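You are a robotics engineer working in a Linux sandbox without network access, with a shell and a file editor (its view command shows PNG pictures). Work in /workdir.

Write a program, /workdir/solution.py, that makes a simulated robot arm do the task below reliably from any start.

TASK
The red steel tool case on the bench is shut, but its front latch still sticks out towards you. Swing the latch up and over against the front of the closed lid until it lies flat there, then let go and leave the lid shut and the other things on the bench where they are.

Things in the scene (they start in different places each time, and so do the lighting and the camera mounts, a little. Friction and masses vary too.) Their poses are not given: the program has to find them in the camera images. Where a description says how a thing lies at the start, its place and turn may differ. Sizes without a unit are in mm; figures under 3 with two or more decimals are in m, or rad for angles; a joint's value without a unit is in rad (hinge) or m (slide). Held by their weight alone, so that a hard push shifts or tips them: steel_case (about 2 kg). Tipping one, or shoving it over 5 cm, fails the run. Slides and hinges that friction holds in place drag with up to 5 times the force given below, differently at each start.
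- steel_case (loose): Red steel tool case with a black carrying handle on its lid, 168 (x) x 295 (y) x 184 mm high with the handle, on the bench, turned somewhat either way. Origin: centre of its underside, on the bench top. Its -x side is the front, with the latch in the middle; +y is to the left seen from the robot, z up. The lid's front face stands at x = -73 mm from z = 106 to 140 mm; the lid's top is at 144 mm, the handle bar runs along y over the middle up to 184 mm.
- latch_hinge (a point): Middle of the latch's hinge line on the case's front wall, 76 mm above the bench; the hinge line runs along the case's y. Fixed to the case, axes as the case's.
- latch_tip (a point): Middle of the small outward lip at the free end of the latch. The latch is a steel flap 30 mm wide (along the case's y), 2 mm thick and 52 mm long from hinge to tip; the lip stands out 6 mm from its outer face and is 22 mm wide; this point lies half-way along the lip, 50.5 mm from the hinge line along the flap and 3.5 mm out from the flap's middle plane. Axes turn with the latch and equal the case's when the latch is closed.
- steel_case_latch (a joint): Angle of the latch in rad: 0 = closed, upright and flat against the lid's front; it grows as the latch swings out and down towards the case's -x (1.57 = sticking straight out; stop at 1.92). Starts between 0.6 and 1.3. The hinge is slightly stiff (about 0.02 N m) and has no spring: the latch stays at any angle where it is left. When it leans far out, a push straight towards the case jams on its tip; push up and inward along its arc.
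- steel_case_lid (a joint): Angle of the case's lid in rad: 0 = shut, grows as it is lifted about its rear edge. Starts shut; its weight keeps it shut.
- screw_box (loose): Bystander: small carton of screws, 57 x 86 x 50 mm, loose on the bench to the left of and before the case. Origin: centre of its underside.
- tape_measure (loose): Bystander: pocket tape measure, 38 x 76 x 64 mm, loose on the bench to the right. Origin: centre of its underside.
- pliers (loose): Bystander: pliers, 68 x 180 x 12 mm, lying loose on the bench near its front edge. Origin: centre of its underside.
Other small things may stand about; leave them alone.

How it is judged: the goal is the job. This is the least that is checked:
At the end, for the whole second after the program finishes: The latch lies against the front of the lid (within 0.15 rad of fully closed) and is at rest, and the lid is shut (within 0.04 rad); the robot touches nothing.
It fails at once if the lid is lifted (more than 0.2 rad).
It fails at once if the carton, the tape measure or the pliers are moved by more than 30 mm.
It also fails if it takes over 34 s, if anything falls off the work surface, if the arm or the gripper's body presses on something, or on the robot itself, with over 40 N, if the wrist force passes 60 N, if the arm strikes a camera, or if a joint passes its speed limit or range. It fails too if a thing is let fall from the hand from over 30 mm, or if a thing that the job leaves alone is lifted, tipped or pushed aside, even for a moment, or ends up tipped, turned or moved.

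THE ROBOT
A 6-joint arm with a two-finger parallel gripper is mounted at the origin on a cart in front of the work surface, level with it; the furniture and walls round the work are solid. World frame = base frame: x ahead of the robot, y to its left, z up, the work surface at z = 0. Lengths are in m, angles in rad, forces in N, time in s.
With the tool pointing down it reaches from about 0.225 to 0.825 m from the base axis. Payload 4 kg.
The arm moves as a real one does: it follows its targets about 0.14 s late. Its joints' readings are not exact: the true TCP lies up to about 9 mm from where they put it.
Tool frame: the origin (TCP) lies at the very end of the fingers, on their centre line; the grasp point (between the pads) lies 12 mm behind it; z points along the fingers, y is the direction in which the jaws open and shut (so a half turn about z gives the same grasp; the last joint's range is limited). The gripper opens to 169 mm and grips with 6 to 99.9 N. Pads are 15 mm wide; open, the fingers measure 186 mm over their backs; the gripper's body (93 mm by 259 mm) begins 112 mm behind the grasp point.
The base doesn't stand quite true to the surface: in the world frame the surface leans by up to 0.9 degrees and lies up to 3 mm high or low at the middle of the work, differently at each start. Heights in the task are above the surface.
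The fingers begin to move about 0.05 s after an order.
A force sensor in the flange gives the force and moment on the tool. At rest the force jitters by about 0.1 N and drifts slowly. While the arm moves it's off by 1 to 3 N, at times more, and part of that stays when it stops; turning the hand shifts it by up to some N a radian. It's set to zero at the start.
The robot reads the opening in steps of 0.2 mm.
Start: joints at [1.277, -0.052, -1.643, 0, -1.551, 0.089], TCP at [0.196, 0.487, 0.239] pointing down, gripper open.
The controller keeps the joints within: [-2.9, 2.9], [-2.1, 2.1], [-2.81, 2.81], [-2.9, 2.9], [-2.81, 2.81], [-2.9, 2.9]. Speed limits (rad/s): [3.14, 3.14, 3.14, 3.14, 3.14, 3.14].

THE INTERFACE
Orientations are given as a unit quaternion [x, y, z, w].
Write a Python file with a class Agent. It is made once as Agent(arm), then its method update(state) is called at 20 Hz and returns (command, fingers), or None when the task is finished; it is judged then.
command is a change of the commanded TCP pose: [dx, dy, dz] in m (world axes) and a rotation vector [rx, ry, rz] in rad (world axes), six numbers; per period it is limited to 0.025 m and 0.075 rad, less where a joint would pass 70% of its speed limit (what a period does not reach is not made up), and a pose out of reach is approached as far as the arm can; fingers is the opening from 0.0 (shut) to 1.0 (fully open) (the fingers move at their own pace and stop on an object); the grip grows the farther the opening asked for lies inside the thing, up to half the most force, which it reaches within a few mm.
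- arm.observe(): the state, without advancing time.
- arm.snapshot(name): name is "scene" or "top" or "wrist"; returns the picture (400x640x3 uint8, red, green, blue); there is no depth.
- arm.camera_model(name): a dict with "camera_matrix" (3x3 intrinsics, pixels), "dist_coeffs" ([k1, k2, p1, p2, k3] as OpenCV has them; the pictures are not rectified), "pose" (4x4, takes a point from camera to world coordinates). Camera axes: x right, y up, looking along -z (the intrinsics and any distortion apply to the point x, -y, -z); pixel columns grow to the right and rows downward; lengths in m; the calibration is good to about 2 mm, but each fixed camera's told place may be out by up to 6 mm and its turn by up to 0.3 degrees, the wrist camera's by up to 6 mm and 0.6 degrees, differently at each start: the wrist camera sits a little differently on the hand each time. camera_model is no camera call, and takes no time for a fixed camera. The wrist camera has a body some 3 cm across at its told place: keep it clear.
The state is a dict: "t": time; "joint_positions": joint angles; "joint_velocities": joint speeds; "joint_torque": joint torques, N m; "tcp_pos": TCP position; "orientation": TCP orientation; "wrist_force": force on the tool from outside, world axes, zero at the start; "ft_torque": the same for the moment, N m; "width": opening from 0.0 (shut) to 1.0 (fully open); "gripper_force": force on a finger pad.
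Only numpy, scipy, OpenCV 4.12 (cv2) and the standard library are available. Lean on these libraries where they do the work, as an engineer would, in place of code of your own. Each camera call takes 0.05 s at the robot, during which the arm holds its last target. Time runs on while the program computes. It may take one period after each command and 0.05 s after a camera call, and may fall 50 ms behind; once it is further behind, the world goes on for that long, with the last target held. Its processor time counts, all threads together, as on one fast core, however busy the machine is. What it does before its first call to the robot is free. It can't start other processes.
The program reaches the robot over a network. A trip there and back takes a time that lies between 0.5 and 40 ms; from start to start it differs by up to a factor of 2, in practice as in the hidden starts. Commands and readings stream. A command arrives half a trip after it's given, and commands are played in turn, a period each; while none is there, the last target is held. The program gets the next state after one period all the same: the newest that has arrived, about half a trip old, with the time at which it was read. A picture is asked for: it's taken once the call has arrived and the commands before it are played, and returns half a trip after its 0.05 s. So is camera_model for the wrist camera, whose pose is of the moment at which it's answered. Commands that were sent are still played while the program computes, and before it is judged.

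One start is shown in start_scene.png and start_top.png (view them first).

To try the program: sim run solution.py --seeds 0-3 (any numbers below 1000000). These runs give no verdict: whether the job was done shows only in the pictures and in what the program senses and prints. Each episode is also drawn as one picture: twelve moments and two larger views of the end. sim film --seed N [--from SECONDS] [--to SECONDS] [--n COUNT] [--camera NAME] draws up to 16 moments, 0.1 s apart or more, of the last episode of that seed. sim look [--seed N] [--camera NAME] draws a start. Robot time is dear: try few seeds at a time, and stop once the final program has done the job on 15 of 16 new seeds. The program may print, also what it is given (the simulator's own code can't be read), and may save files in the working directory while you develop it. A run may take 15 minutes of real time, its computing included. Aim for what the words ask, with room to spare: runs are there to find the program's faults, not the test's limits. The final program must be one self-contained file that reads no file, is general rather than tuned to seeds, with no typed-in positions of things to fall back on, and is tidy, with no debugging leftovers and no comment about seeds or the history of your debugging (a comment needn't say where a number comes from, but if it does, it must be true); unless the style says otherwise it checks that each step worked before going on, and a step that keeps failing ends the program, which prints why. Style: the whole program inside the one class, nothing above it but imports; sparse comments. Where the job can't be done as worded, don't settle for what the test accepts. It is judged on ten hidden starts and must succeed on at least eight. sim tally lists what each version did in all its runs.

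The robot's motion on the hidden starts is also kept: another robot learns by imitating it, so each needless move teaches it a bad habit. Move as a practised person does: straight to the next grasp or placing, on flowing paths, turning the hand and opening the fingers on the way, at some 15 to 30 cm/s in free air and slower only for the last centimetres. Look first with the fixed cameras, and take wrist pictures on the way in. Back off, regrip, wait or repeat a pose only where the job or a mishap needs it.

View /workdir/start_scene.png

View /workdir/start_top.png

```bash
cd /workdir; ls -la; sim --help; sim run --help; sim look --help; sim film --help; python3 -V; nproc
```

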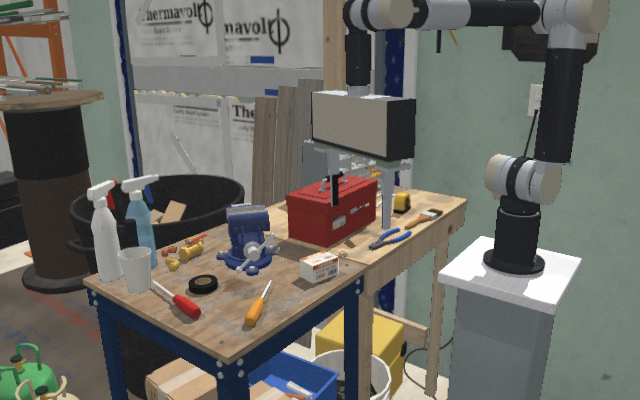

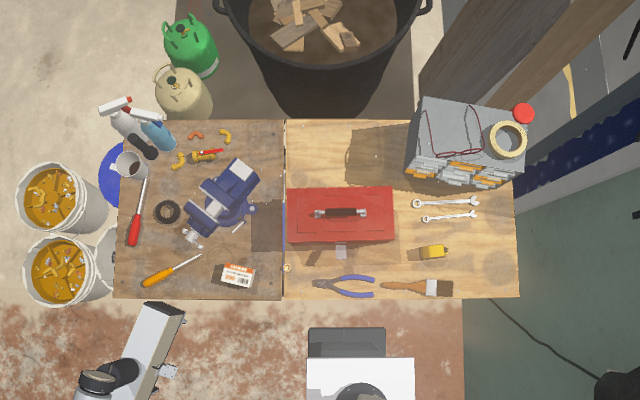

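```text
total 780
drwxr-xr-x  3 agent agent   4096 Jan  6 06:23 .
drwxr-xr-x 23 root  root    4096 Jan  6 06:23 ..
drwxr-xr-x  2 agent agent   4096 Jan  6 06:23 pics
-rw-r--r--  1 agent agent 385189 Jan  1  1970 start_scene.png
-rw-r--r--  1 agent agent 393863 Jan  1  1970 start_top.png
usage: sim [-h] {run,look,film,tally} ...

positional arguments:
  {run,look,film,tally}

options:
  -h, --help            show this help message and exit
usage: sim run [-h] [--seeds SEEDS] [--film] program

positional arguments:
  program

options:
  -h, --help     show this help message and exit
  --seeds SEEDS
  --film
usage: sim look [-h] [--seed SEED] [--camera CAMERA]

options:
  -h, --help       show this help message and exit
  --seed SEED
  --camera CAMERA
usage: sim film [-h] [--seed SEED] [--from START] [--to STOP] [--n N]
                [--camera CAMERA]

options:
  -h, --help       show this help message and exit
  --seed SEED
  --from START
  --to STOP
  --n N
  --camera CAMERA
Python 3.13.15
4
```

```bash
cd /workdir; mkdir -p d; cat > probe.py <<'E'
import numpy as np, cv2, pickle, time, os
class Agent:
    def __init__(s, arm):
        s.arm=arm
    def update(s, st):
        a=s.arm
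        D={'st':st}
        for n in ['scene','top','wrist']:
            D[n]=a.snapshot(n); D[n+'_m']=a.camera_model(n)
        k=len(os.listdir('d'))
        pickle.dump(D,open(f'd/p{k}.pkl','wb'))
        np.set_printoptions(precision=4,suppress=True)
        if k==0:
            print(st)
            for n in ['scene','top','wrist']: print(n,D[n+'_m'])
        return None
E
sim run probe.py --seeds 0-5; ls d pics
```

```text
seed 0: ran (1.46 s)
  peaks (forces smoothed over 0.04 s; joint_speed as a share of its limit): {'wrist_N': 0.02, 'joint_speed': 0.0}
  printed:
    {'t': 0.0, 'joint_positions': array([ 1.2766, -0.0525, -1.6433,  0.0035, -1.5492,  0.0887]), 'joint_velocities': array([ 0.0005, -0.0003, -0.0005, -0.0002,  0.    , -0.0001]), 'joint_torque': array([ -0.0222, -24.9265,  26.6188,  -1.3552,  -0.0553,   0.0096]), 'tcp_pos': array([0.195 , 0.488 , 0.2383]), 'orientation': array([ 0.8287,  0.5596, -0.0005, -0.0019]), 'wrist_force': array([0., 0., 0.]), 'ft_torque': array([-0.    , -0.0005,  0.0003]), 'gripper_force': 0.0, 'width': 0.9993849065531109}
    scene {'camera_matrix': array([[500.2966,   0.    , 317.4354],
           [  0.    , 500.2966, 198.8643],
           [  0.    ,   0.    ,   1.    ]]), 'dist_coeffs': array([-0.0818,  0.    ,  0.    ,  0.    ,  0.    ]), 'pose': array([[-0.8146,  0.1664, -0.5556, -0.3198],
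           [-0.5792, -0.282 ,  0.7648,  1.2965],
           [-0.0294,  0.9449,  0.3261,  0.6007],
           [ 0.    ,  0.    ,  0.    ,  1.    ]])}
    top {'camera_matrix': array([[471.8027,   0.    , 328.1529],
           [  0.    , 471.8027, 204.8288],
           [  0.    ,   0.    ,   1.    ]]), 'dist_coeffs': array([-0.1179,  0.    ,  0.    ,  0.    ,  0.    ]), 'pose': array([[ 0.0026,  0.988 , -0.1541,  0.3848],
           [-1.    ,  0.0016, -0.0065,  0.1197],
           [-0.0062,  0.1542,  0.988 ,  1.3961],
           [ 0.    ,  0.    ,  0.    ,  1.    ]])}
    wrist {'camera_matrix': array([[321.5562,   0.    , 315.1447],
           [  0.    , 321.5562, 202.7489],
           [  0.    ,   0.    ,   1.    ]]), 'dist_coeffs': array([-0.0074,  0.    ,  0.    ,  0.    ,  0.    ]), 'pose': array([[ 0.9273,  0.3652,  0.0823,  0.2268],
           [-0.3744,  0.9059,  0.1978,  0.5541],
           [-0.0024, -0.2142,  0.9768,  0.4622],
           [ 0.    ,  0.    ,  0.    ,  1.    ]])}
seed 1: ran (1.46 s)
  peaks (forces smoothed over 0.04 s; joint_speed as a share of its limit): {'wrist_N': 0.02, 'joint_speed': 0.0}
seed 2: ran (1.46 s)
  peaks (forces smoothed over 0.04 s; joint_speed as a share of its limit): {'wrist_N': 0.02, 'joint_speed': 0.0}
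seed 3: ran (1.46 s)
  peaks (forces smoothed over 0.04 s; joint_speed as a share of its limit): {'wrist_N': 0.02, 'joint_speed': 0.0}
seed 4: ran (1.46 s)
  peaks (forces smoothed over 0.04 s; joint_speed as a share of its limit): {'wrist_N': 0.04, 'joint_speed': 0.0}
seed 5: ran (1.46 s)
  peaks (forces smoothed over 0.04 s; joint_speed as a share of its limit): {'wrist_N': 0.02, 'joint_speed': 0.0}
6 run
d:
p0.pkl
p1.pkl
p2.pkl
p3.pkl
p4.pkl
p5.pkl

pics:
```

```bash
cd /workdir; cat > v.py <<'E'
import pickle,cv2,numpy as np
np.set_printoptions(precision=4,suppress=True)
T=[];S=[];W=[]
for k in range(6):
    D=pickle.load(open(f'd/p{k}.pkl','rb'))
    T.append(cv2.resize(D['top'][140:320,230:450],None,fx=3,fy=3,interpolation=cv2.INTER_CUBIC))
    S.append(cv2.resize(D['scene'][130:290,250:430],None,fx=3.6,fy=3.6,interpolation=cv2.INTER_CUBIC))
    W.append(D['wrist'])
    print(D['top_m']['pose'][:3,3],D['scene_m']['pose'][:3,3],D['wrist_m']['pose'][:3,3])
for n,L in (('T',T),('S',S),('W',W)):
    cv2.imwrite(n+'.png',np.vstack([np.hstack(L[:3]),np.hstack(L[3:])])[...,::-1])
E
python3 v.py
```

View /workdir/T.png

View /workdir/S.png

View /workdir/W.png

```text
[0.3848 0.1197 1.3961] [-0.3198  1.2965  0.6007] [0.2268 0.5541 0.4622]
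[0.3667 0.0984 1.4165] [-0.3262  1.2949  0.6059] [0.2269 0.5536 0.4609]
[0.3647 0.1067 1.4072] [-0.3239  1.3102  0.5902] [0.2266 0.5541 0.4622]
[0.4014 0.1218 1.391 ] [-0.2963  1.3203  0.6004] [0.2258 0.5545 0.4622]
[0.3612 0.1008 1.4146] [-0.3128  1.3214  0.6042] [0.2259 0.5545 0.4622]
[0.3986 0.1226 1.39  ] [-0.3031  1.3252  0.6198] [0.2258 0.5545 0.4622]
```

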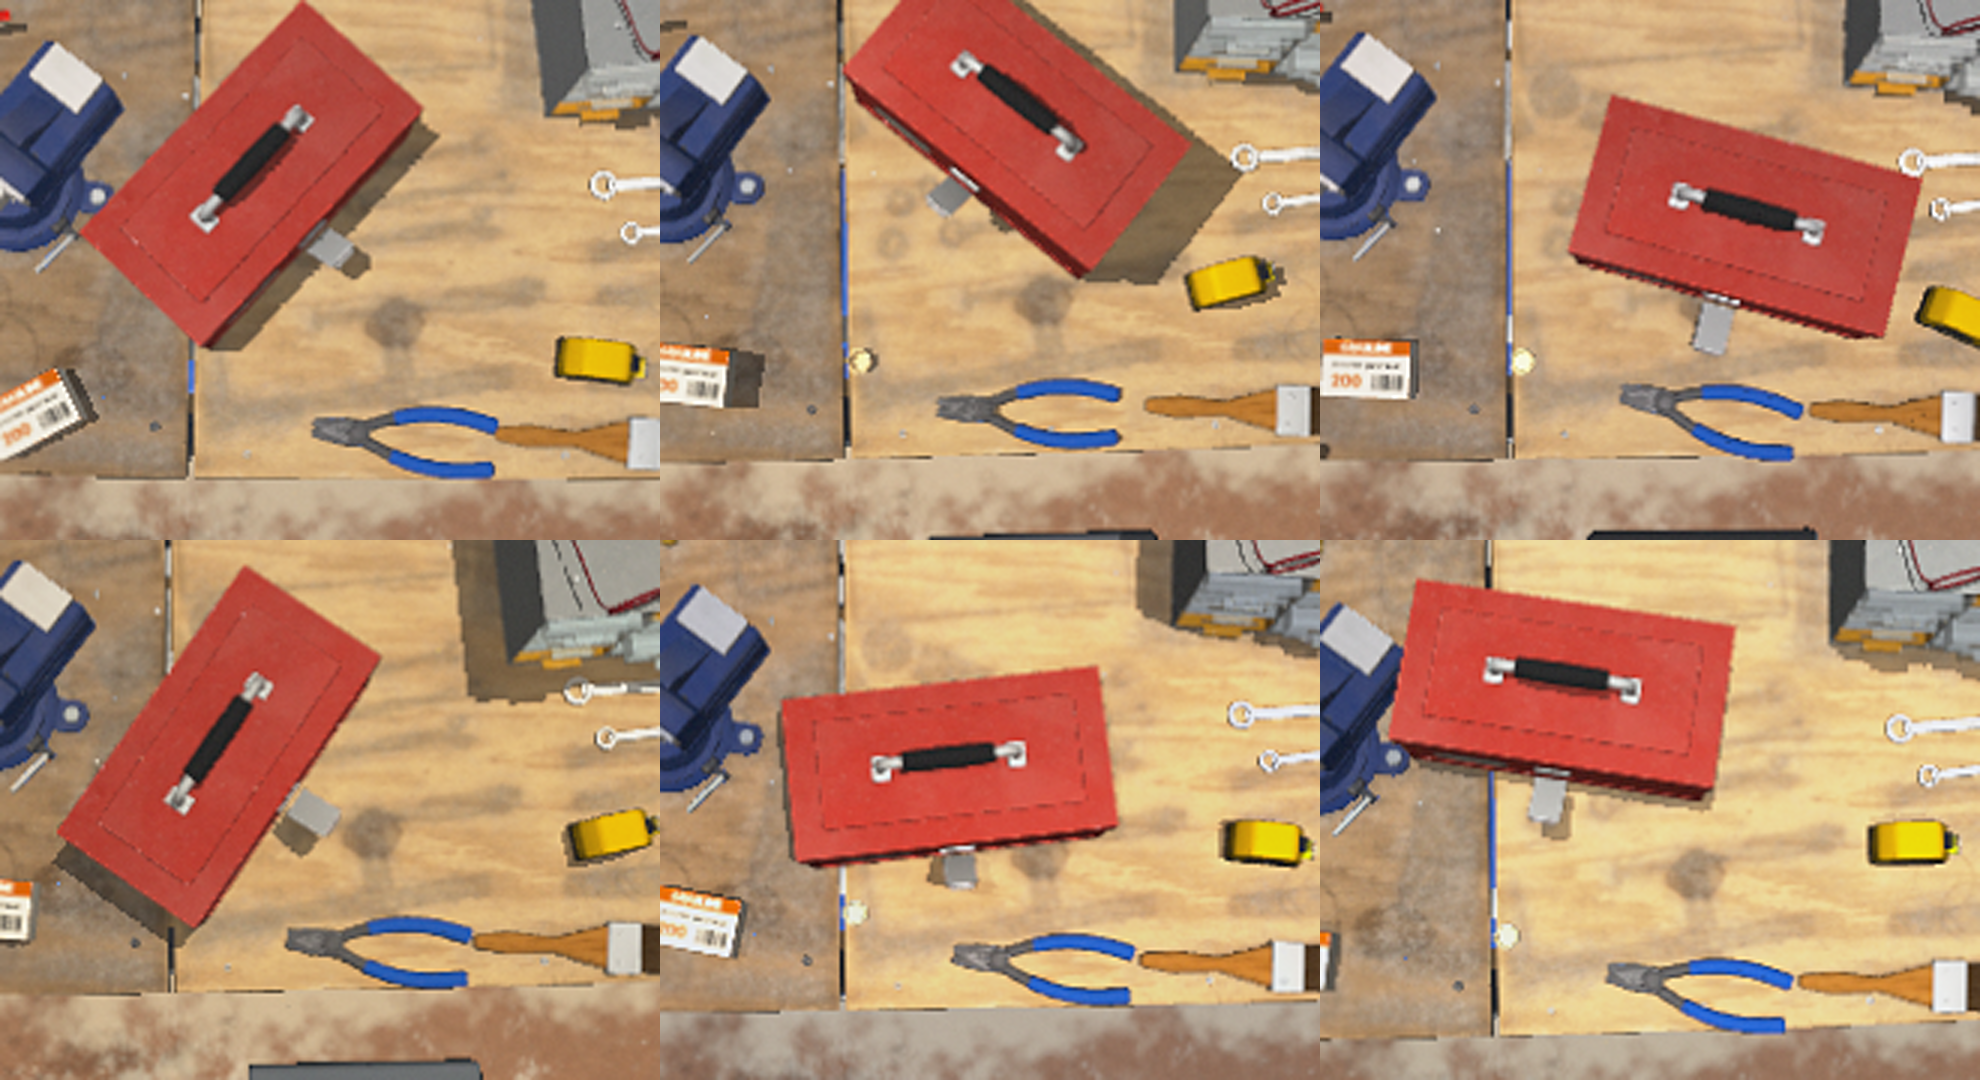

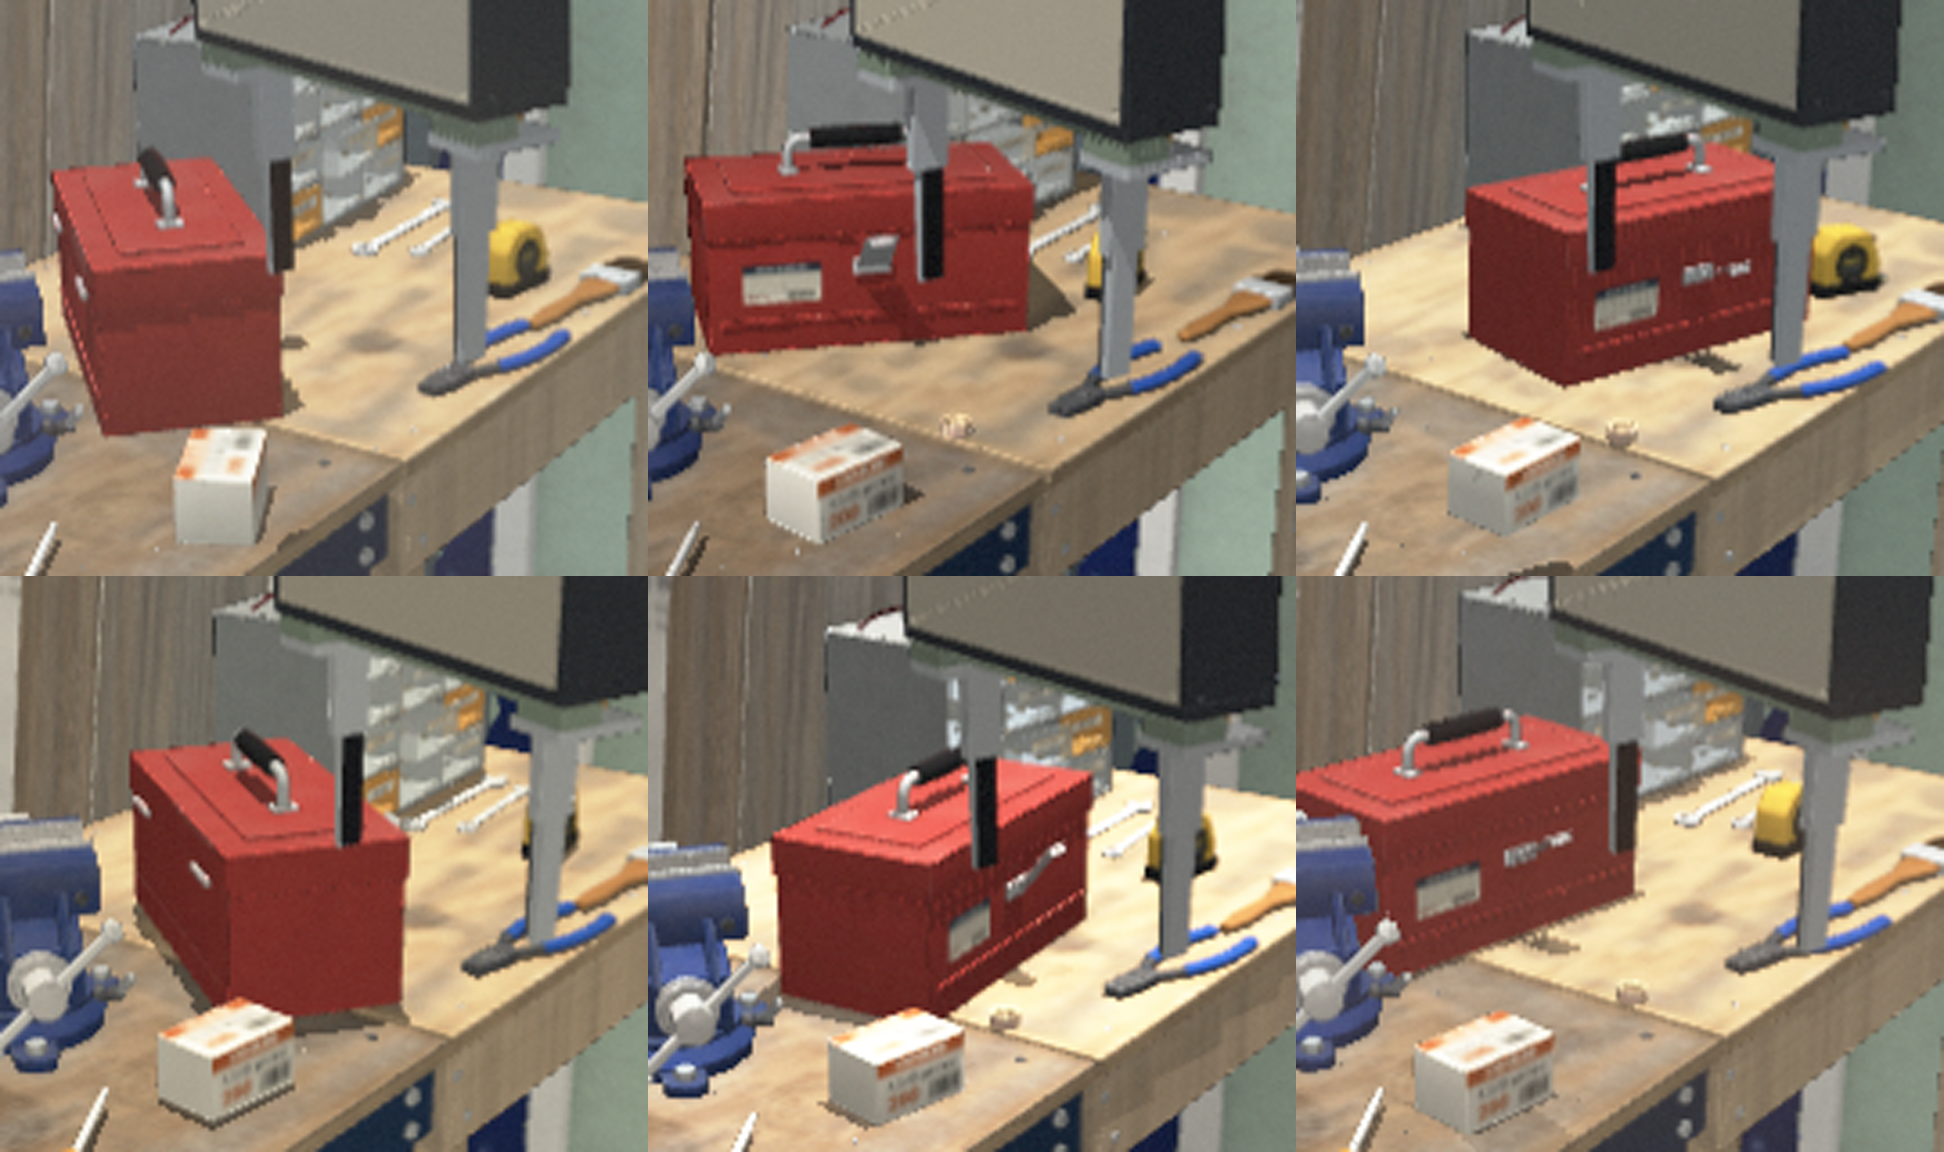

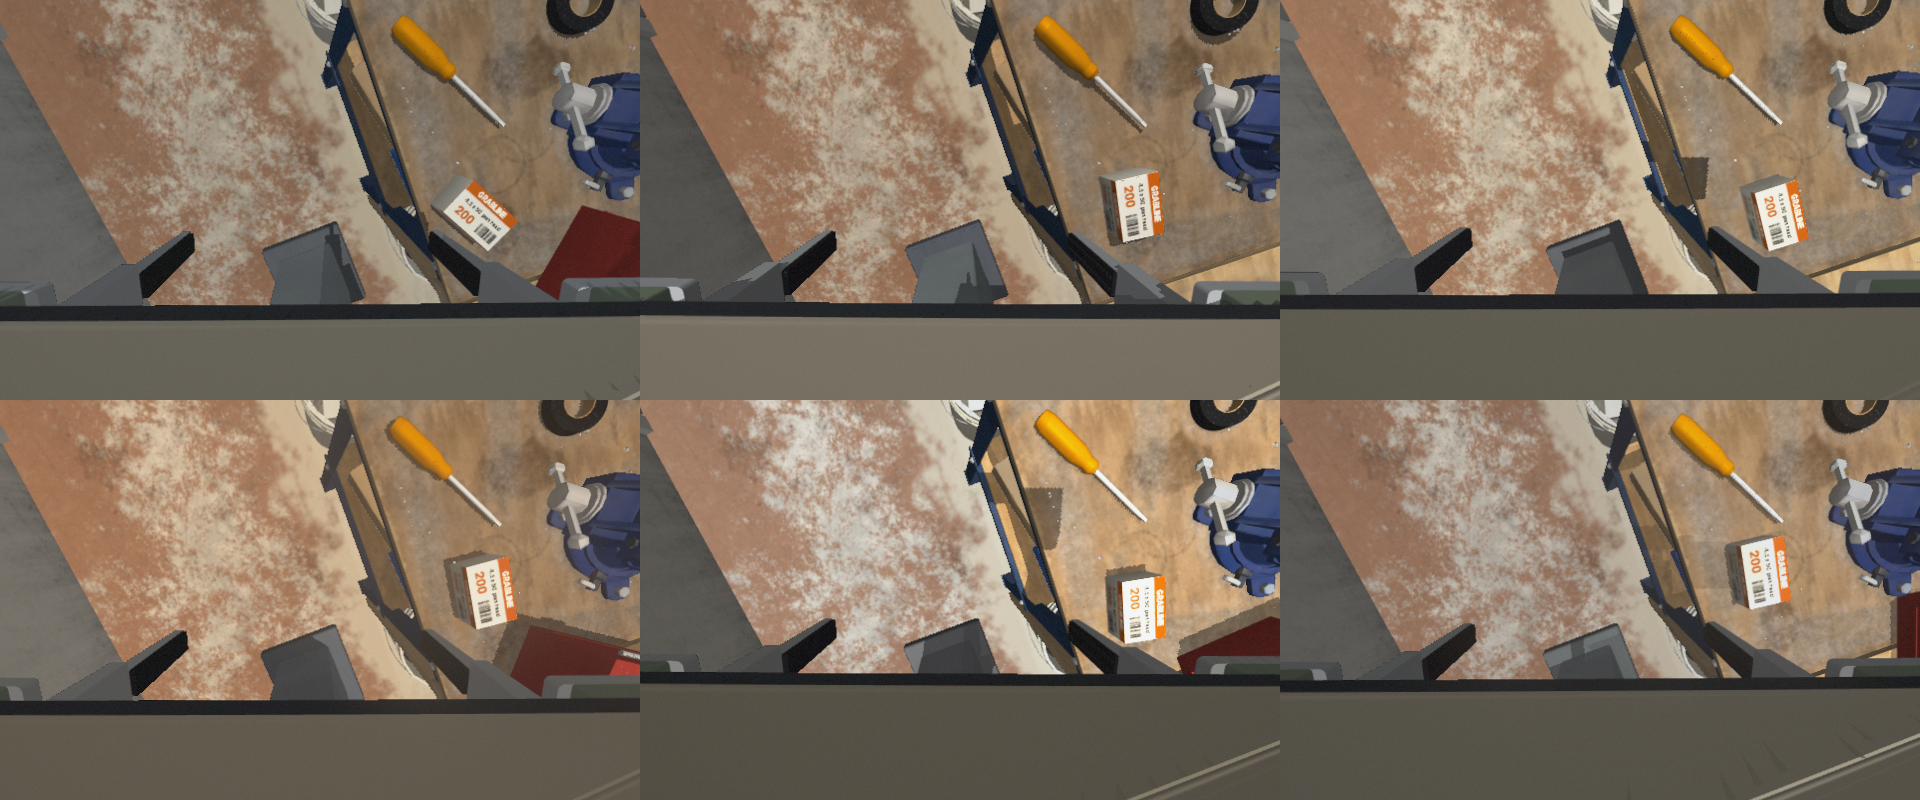

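```bash
cd /workdir; mkdir -p e; cat > probe2.py <<'E'
import numpy as np, cv2, pickle, time, os
from scipy.spatial.transform import Rotation as R
class Agent:
    def __init__(s, arm):
        s.arm=arm; s.g=s.run(); s.log=[]; s.pics=[]
    def update(s, st):
        s.st=st; s.log.append(st)
        return next(s.g,None)
    def snap(s,tag):
        a=s.arm; o0=a.observe(); im=a.snapshot('wrist'); o1=a.observe()
        m=a.camera_model('wrist') if tag!='mv' else None
        s.pics.append(dict(tag=tag,im=im,m=m,o0=o0,o1=o1,o2=a.observe()))
    def go(s,p,r,T,f,snaps=()):
        p0,r0=s.p,s.r; n=int(T*20); rv=(r*r0.inv()).as_rotvec()
        for i in range(1,n+1):
            u=i/n; u=u*u*(3-2*u)
            pp=p0+(p-p0)*u; rr=R.from_rotvec(rv*u)*r0
            c=np.r_[pp-s.p,(rr*s.r.inv()).as_rotvec()]; s.p,s.r=pp,rr
            s.cmd.append((s.st['t'],pp))
            yield c,f
            if i in snaps: s.snap('mv')
        for i in range(10): yield np.zeros(6),f
    def run(s):
        a=s.arm; im=a.snapshot('top'); m=a.camera_model('top'); s.cmd=[]
        s.snap('start')
        f=im.astype(float); mask=((f[...,0]>1.9*f[...,1])&(f[...,0]>1.9*f[...,2])&(f[...,0]>50)).astype(np.uint8)
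        n,l,stt,_=cv2.connectedComponentsWithStats(mask); k=1+stt[1:,4].argmax()
        uv=np.argwhere(l==k)[:,::-1].astype(float)
        q=cv2.undistortPoints(uv[:,None],m['camera_matrix'],m['dist_coeffs'])[:,0]
        d=np.c_[q[:,0],-q[:,1],-np.ones(len(q))]@m['pose'][:3,:3].T; o=m['pose'][:3,3]
        P=o+d*((.14-o[2])/d[:,2:])
        c,wh,an=cv2.minAreaRect(P[:,:2].astype(np.float32)); an=np.radians(an)+(np.pi/2 if wh[0]>wh[1] else 0)
        an=(an+np.pi/2)%np.pi-np.pi/2
        print(c,wh,np.degrees(an))
        C=R.from_euler('z',an); c=np.r_[c,0]
        s.p=s.st['tcp_pos'].copy(); s.r=R.from_quat(s.st['orientation'])
        ori=C*R.from_euler('y',-np.radians(30))*R.from_euler('x',np.pi)
        yield from s.go(c+C.apply([-.2,0,.22]),ori,3,0.)
        s.snap('a'); print(s.st['joint_positions'].round(2),(s.st['tcp_pos']-s.p).round(4))
        yield from s.go(c+C.apply([-.18,0,.15]),ori,1,0.,(10,))
        s.snap('b'); print(s.st['joint_positions'].round(2),(s.st['tcp_pos']-s.p).round(4))
        yield from s.go(c+C.apply([-.155,0,.075]),ori,1,0.,(10,))
        s.snap('c'); print(s.st['joint_positions'].round(2),(s.st['tcp_pos']-s.p).round(4))
        sc=a.snapshot('scene')
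        pickle.dump(dict(top=im,top_m=m,scene=sc,scene_m=a.camera_model('scene'),pics=s.pics,log=s.log,cmd=s.cmd,case=np.r_[c,an]),open(f"e/p{len(os.listdir('e'))}.pkl",'wb'))
E
sim run probe2.py --seeds 1-4; ls pics
cat > v.py <<'E'
import pickle,cv2,numpy as np
rows=[]
for k in range(4):
    D=pickle.load(open(f'e/p{k}.pkl','rb'))
    rows.append(np.hstack([p['im'] for p in D['pics'] if p['tag'] in 'abc']))
    print([(p['tag'],round(p['o0']['t'],3),round(p['o1']['t'],3),round(p['o2']['t'],3)) for p in D['pics']])
cv2.imwrite('W.png',np.vstack(rows)[...,::-1])
E
python3 v.py
```

View /workdir/W.png

```text
seed 1: ran (8.22 s)
  peaks (forces smoothed over 0.04 s; joint_speed as a share of its limit): {'wrist_N': 1.51, 'joint_speed': 0.34}
  printed:
    (0.5419527888298035, 0.1793159544467926) (0.15375284850597382, 0.2933098077774048) 54.61181259155274
    [-0.31 -0.52 -2.09  0.5  -1.41 -1.3 ] [ 0.0017 -0.0014  0.0001]
    [-0.26 -0.48 -2.2   0.51 -1.26 -1.33] [ 0.0019 -0.0013  0.0003]
    [-0.19 -0.39 -2.28  0.54 -1.08 -1.36] [ 0.002  -0.0014  0.0003]
seed 2: ran (8.22 s)
  peaks (forces smoothed over 0.04 s; joint_speed as a share of its limit): {'wrist_N': 1.0, 'joint_speed': 0.25}
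  printed:
    (0.6399267911911011, 0.06158028542995453) (0.2952187955379486, 0.16332614421844482) -40.972339630126946
    [ 0.84 -0.18 -1.93 -0.53 -1.4   1.65] [0.0009 0.0003 0.0013]
    [ 0.79 -0.13 -2.03 -0.55 -1.26  1.68] [0.0012 0.     0.0015]
    [ 0.74 -0.05 -2.1  -0.59 -1.11  1.73] [0.0012 0.0003 0.0015]
seed 3: ran (8.22 s)
  peaks (forces smoothed over 0.04 s; joint_speed as a share of its limit): {'wrist_N': 1.12, 'joint_speed': 0.18}
  printed:
    (0.5364486575126648, -0.0011255443096160889) (0.29328060150146484, 0.1575334519147873) -15.852104187011735
    [ 0.81 -1.02 -2.43 -0.46 -1.49  1.07] [ 0.0012 -0.001   0.0002]
    [ 0.72 -1.01 -2.55 -0.45 -1.33  1.05] [ 0.0013 -0.001   0.0003]
    [ 0.63 -0.91 -2.65 -0.46 -1.11  1.05] [ 0.0013 -0.0013  0.0003]
seed 4: ran (8.22 s)
  peaks (forces smoothed over 0.04 s; joint_speed as a share of its limit): {'wrist_N': 1.24, 'joint_speed': 0.17}
  printed:
    (0.6287084817886353, 0.155141681432724) (0.293179988861084, 0.16247312724590302) -10.568222045898453
    [ 0.88 -0.56 -2.21 -0.48 -1.25  1.16] [ 0.0018 -0.0011  0.0004]
    [ 0.82 -0.49 -2.3  -0.5  -1.09  1.19] [ 0.0022 -0.0018  0.0003]
    [ 0.76 -0.37 -2.37 -0.54 -0.9   1.24] [ 0.0021 -0.0016  0.0004]
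seed 1 drawn, picture: /workdir/pics/film_10_1.png
seed 2 drawn, picture: /workdir/pics/film_10_2.png
seed 3 drawn, picture: /workdir/pics/film_10_3.png
seed 4 drawn, picture: /workdir/pics/film_10_4.png
4 run
film_10_1.png
film_10_2.png
film_10_3.png
film_10_4.png
[('start', 0.05, 0.1, 0.1), ('a', 3.6, 3.658, 3.658), ('mv', 4.158, 4.208, 4.208), ('b', 5.208, 5.258, 5.258), ('mv', 5.758, 5.808, 5.808), ('c', 6.808, 6.858, 6.867)]
[('start', 0.05, 0.1, 0.1), ('a', 3.6, 3.658, 3.658), ('mv', 4.158, 4.208, 4.208), ('b', 5.208, 5.258, 5.258), ('mv', 5.758, 5.808, 5.808), ('c', 6.808, 6.867, 6.867)]
[('start', 0.05, 0.1, 0.1), ('a', 3.6, 3.658, 3.658), ('mv', 4.158, 4.208, 4.208), ('b', 5.208, 5.258, 5.258), ('mv', 5.758, 5.808, 5.808), ('c', 6.808, 6.867, 6.867)]
[('start', 0.05, 0.1, 0.1), ('a', 3.6, 3.658, 3.658), ('mv', 4.158, 4.208, 4.208), ('b', 5.208, 5.258, 5.258), ('mv', 5.758, 5.808, 5.808), ('c', 6.808, 6.858, 6.867)]
```

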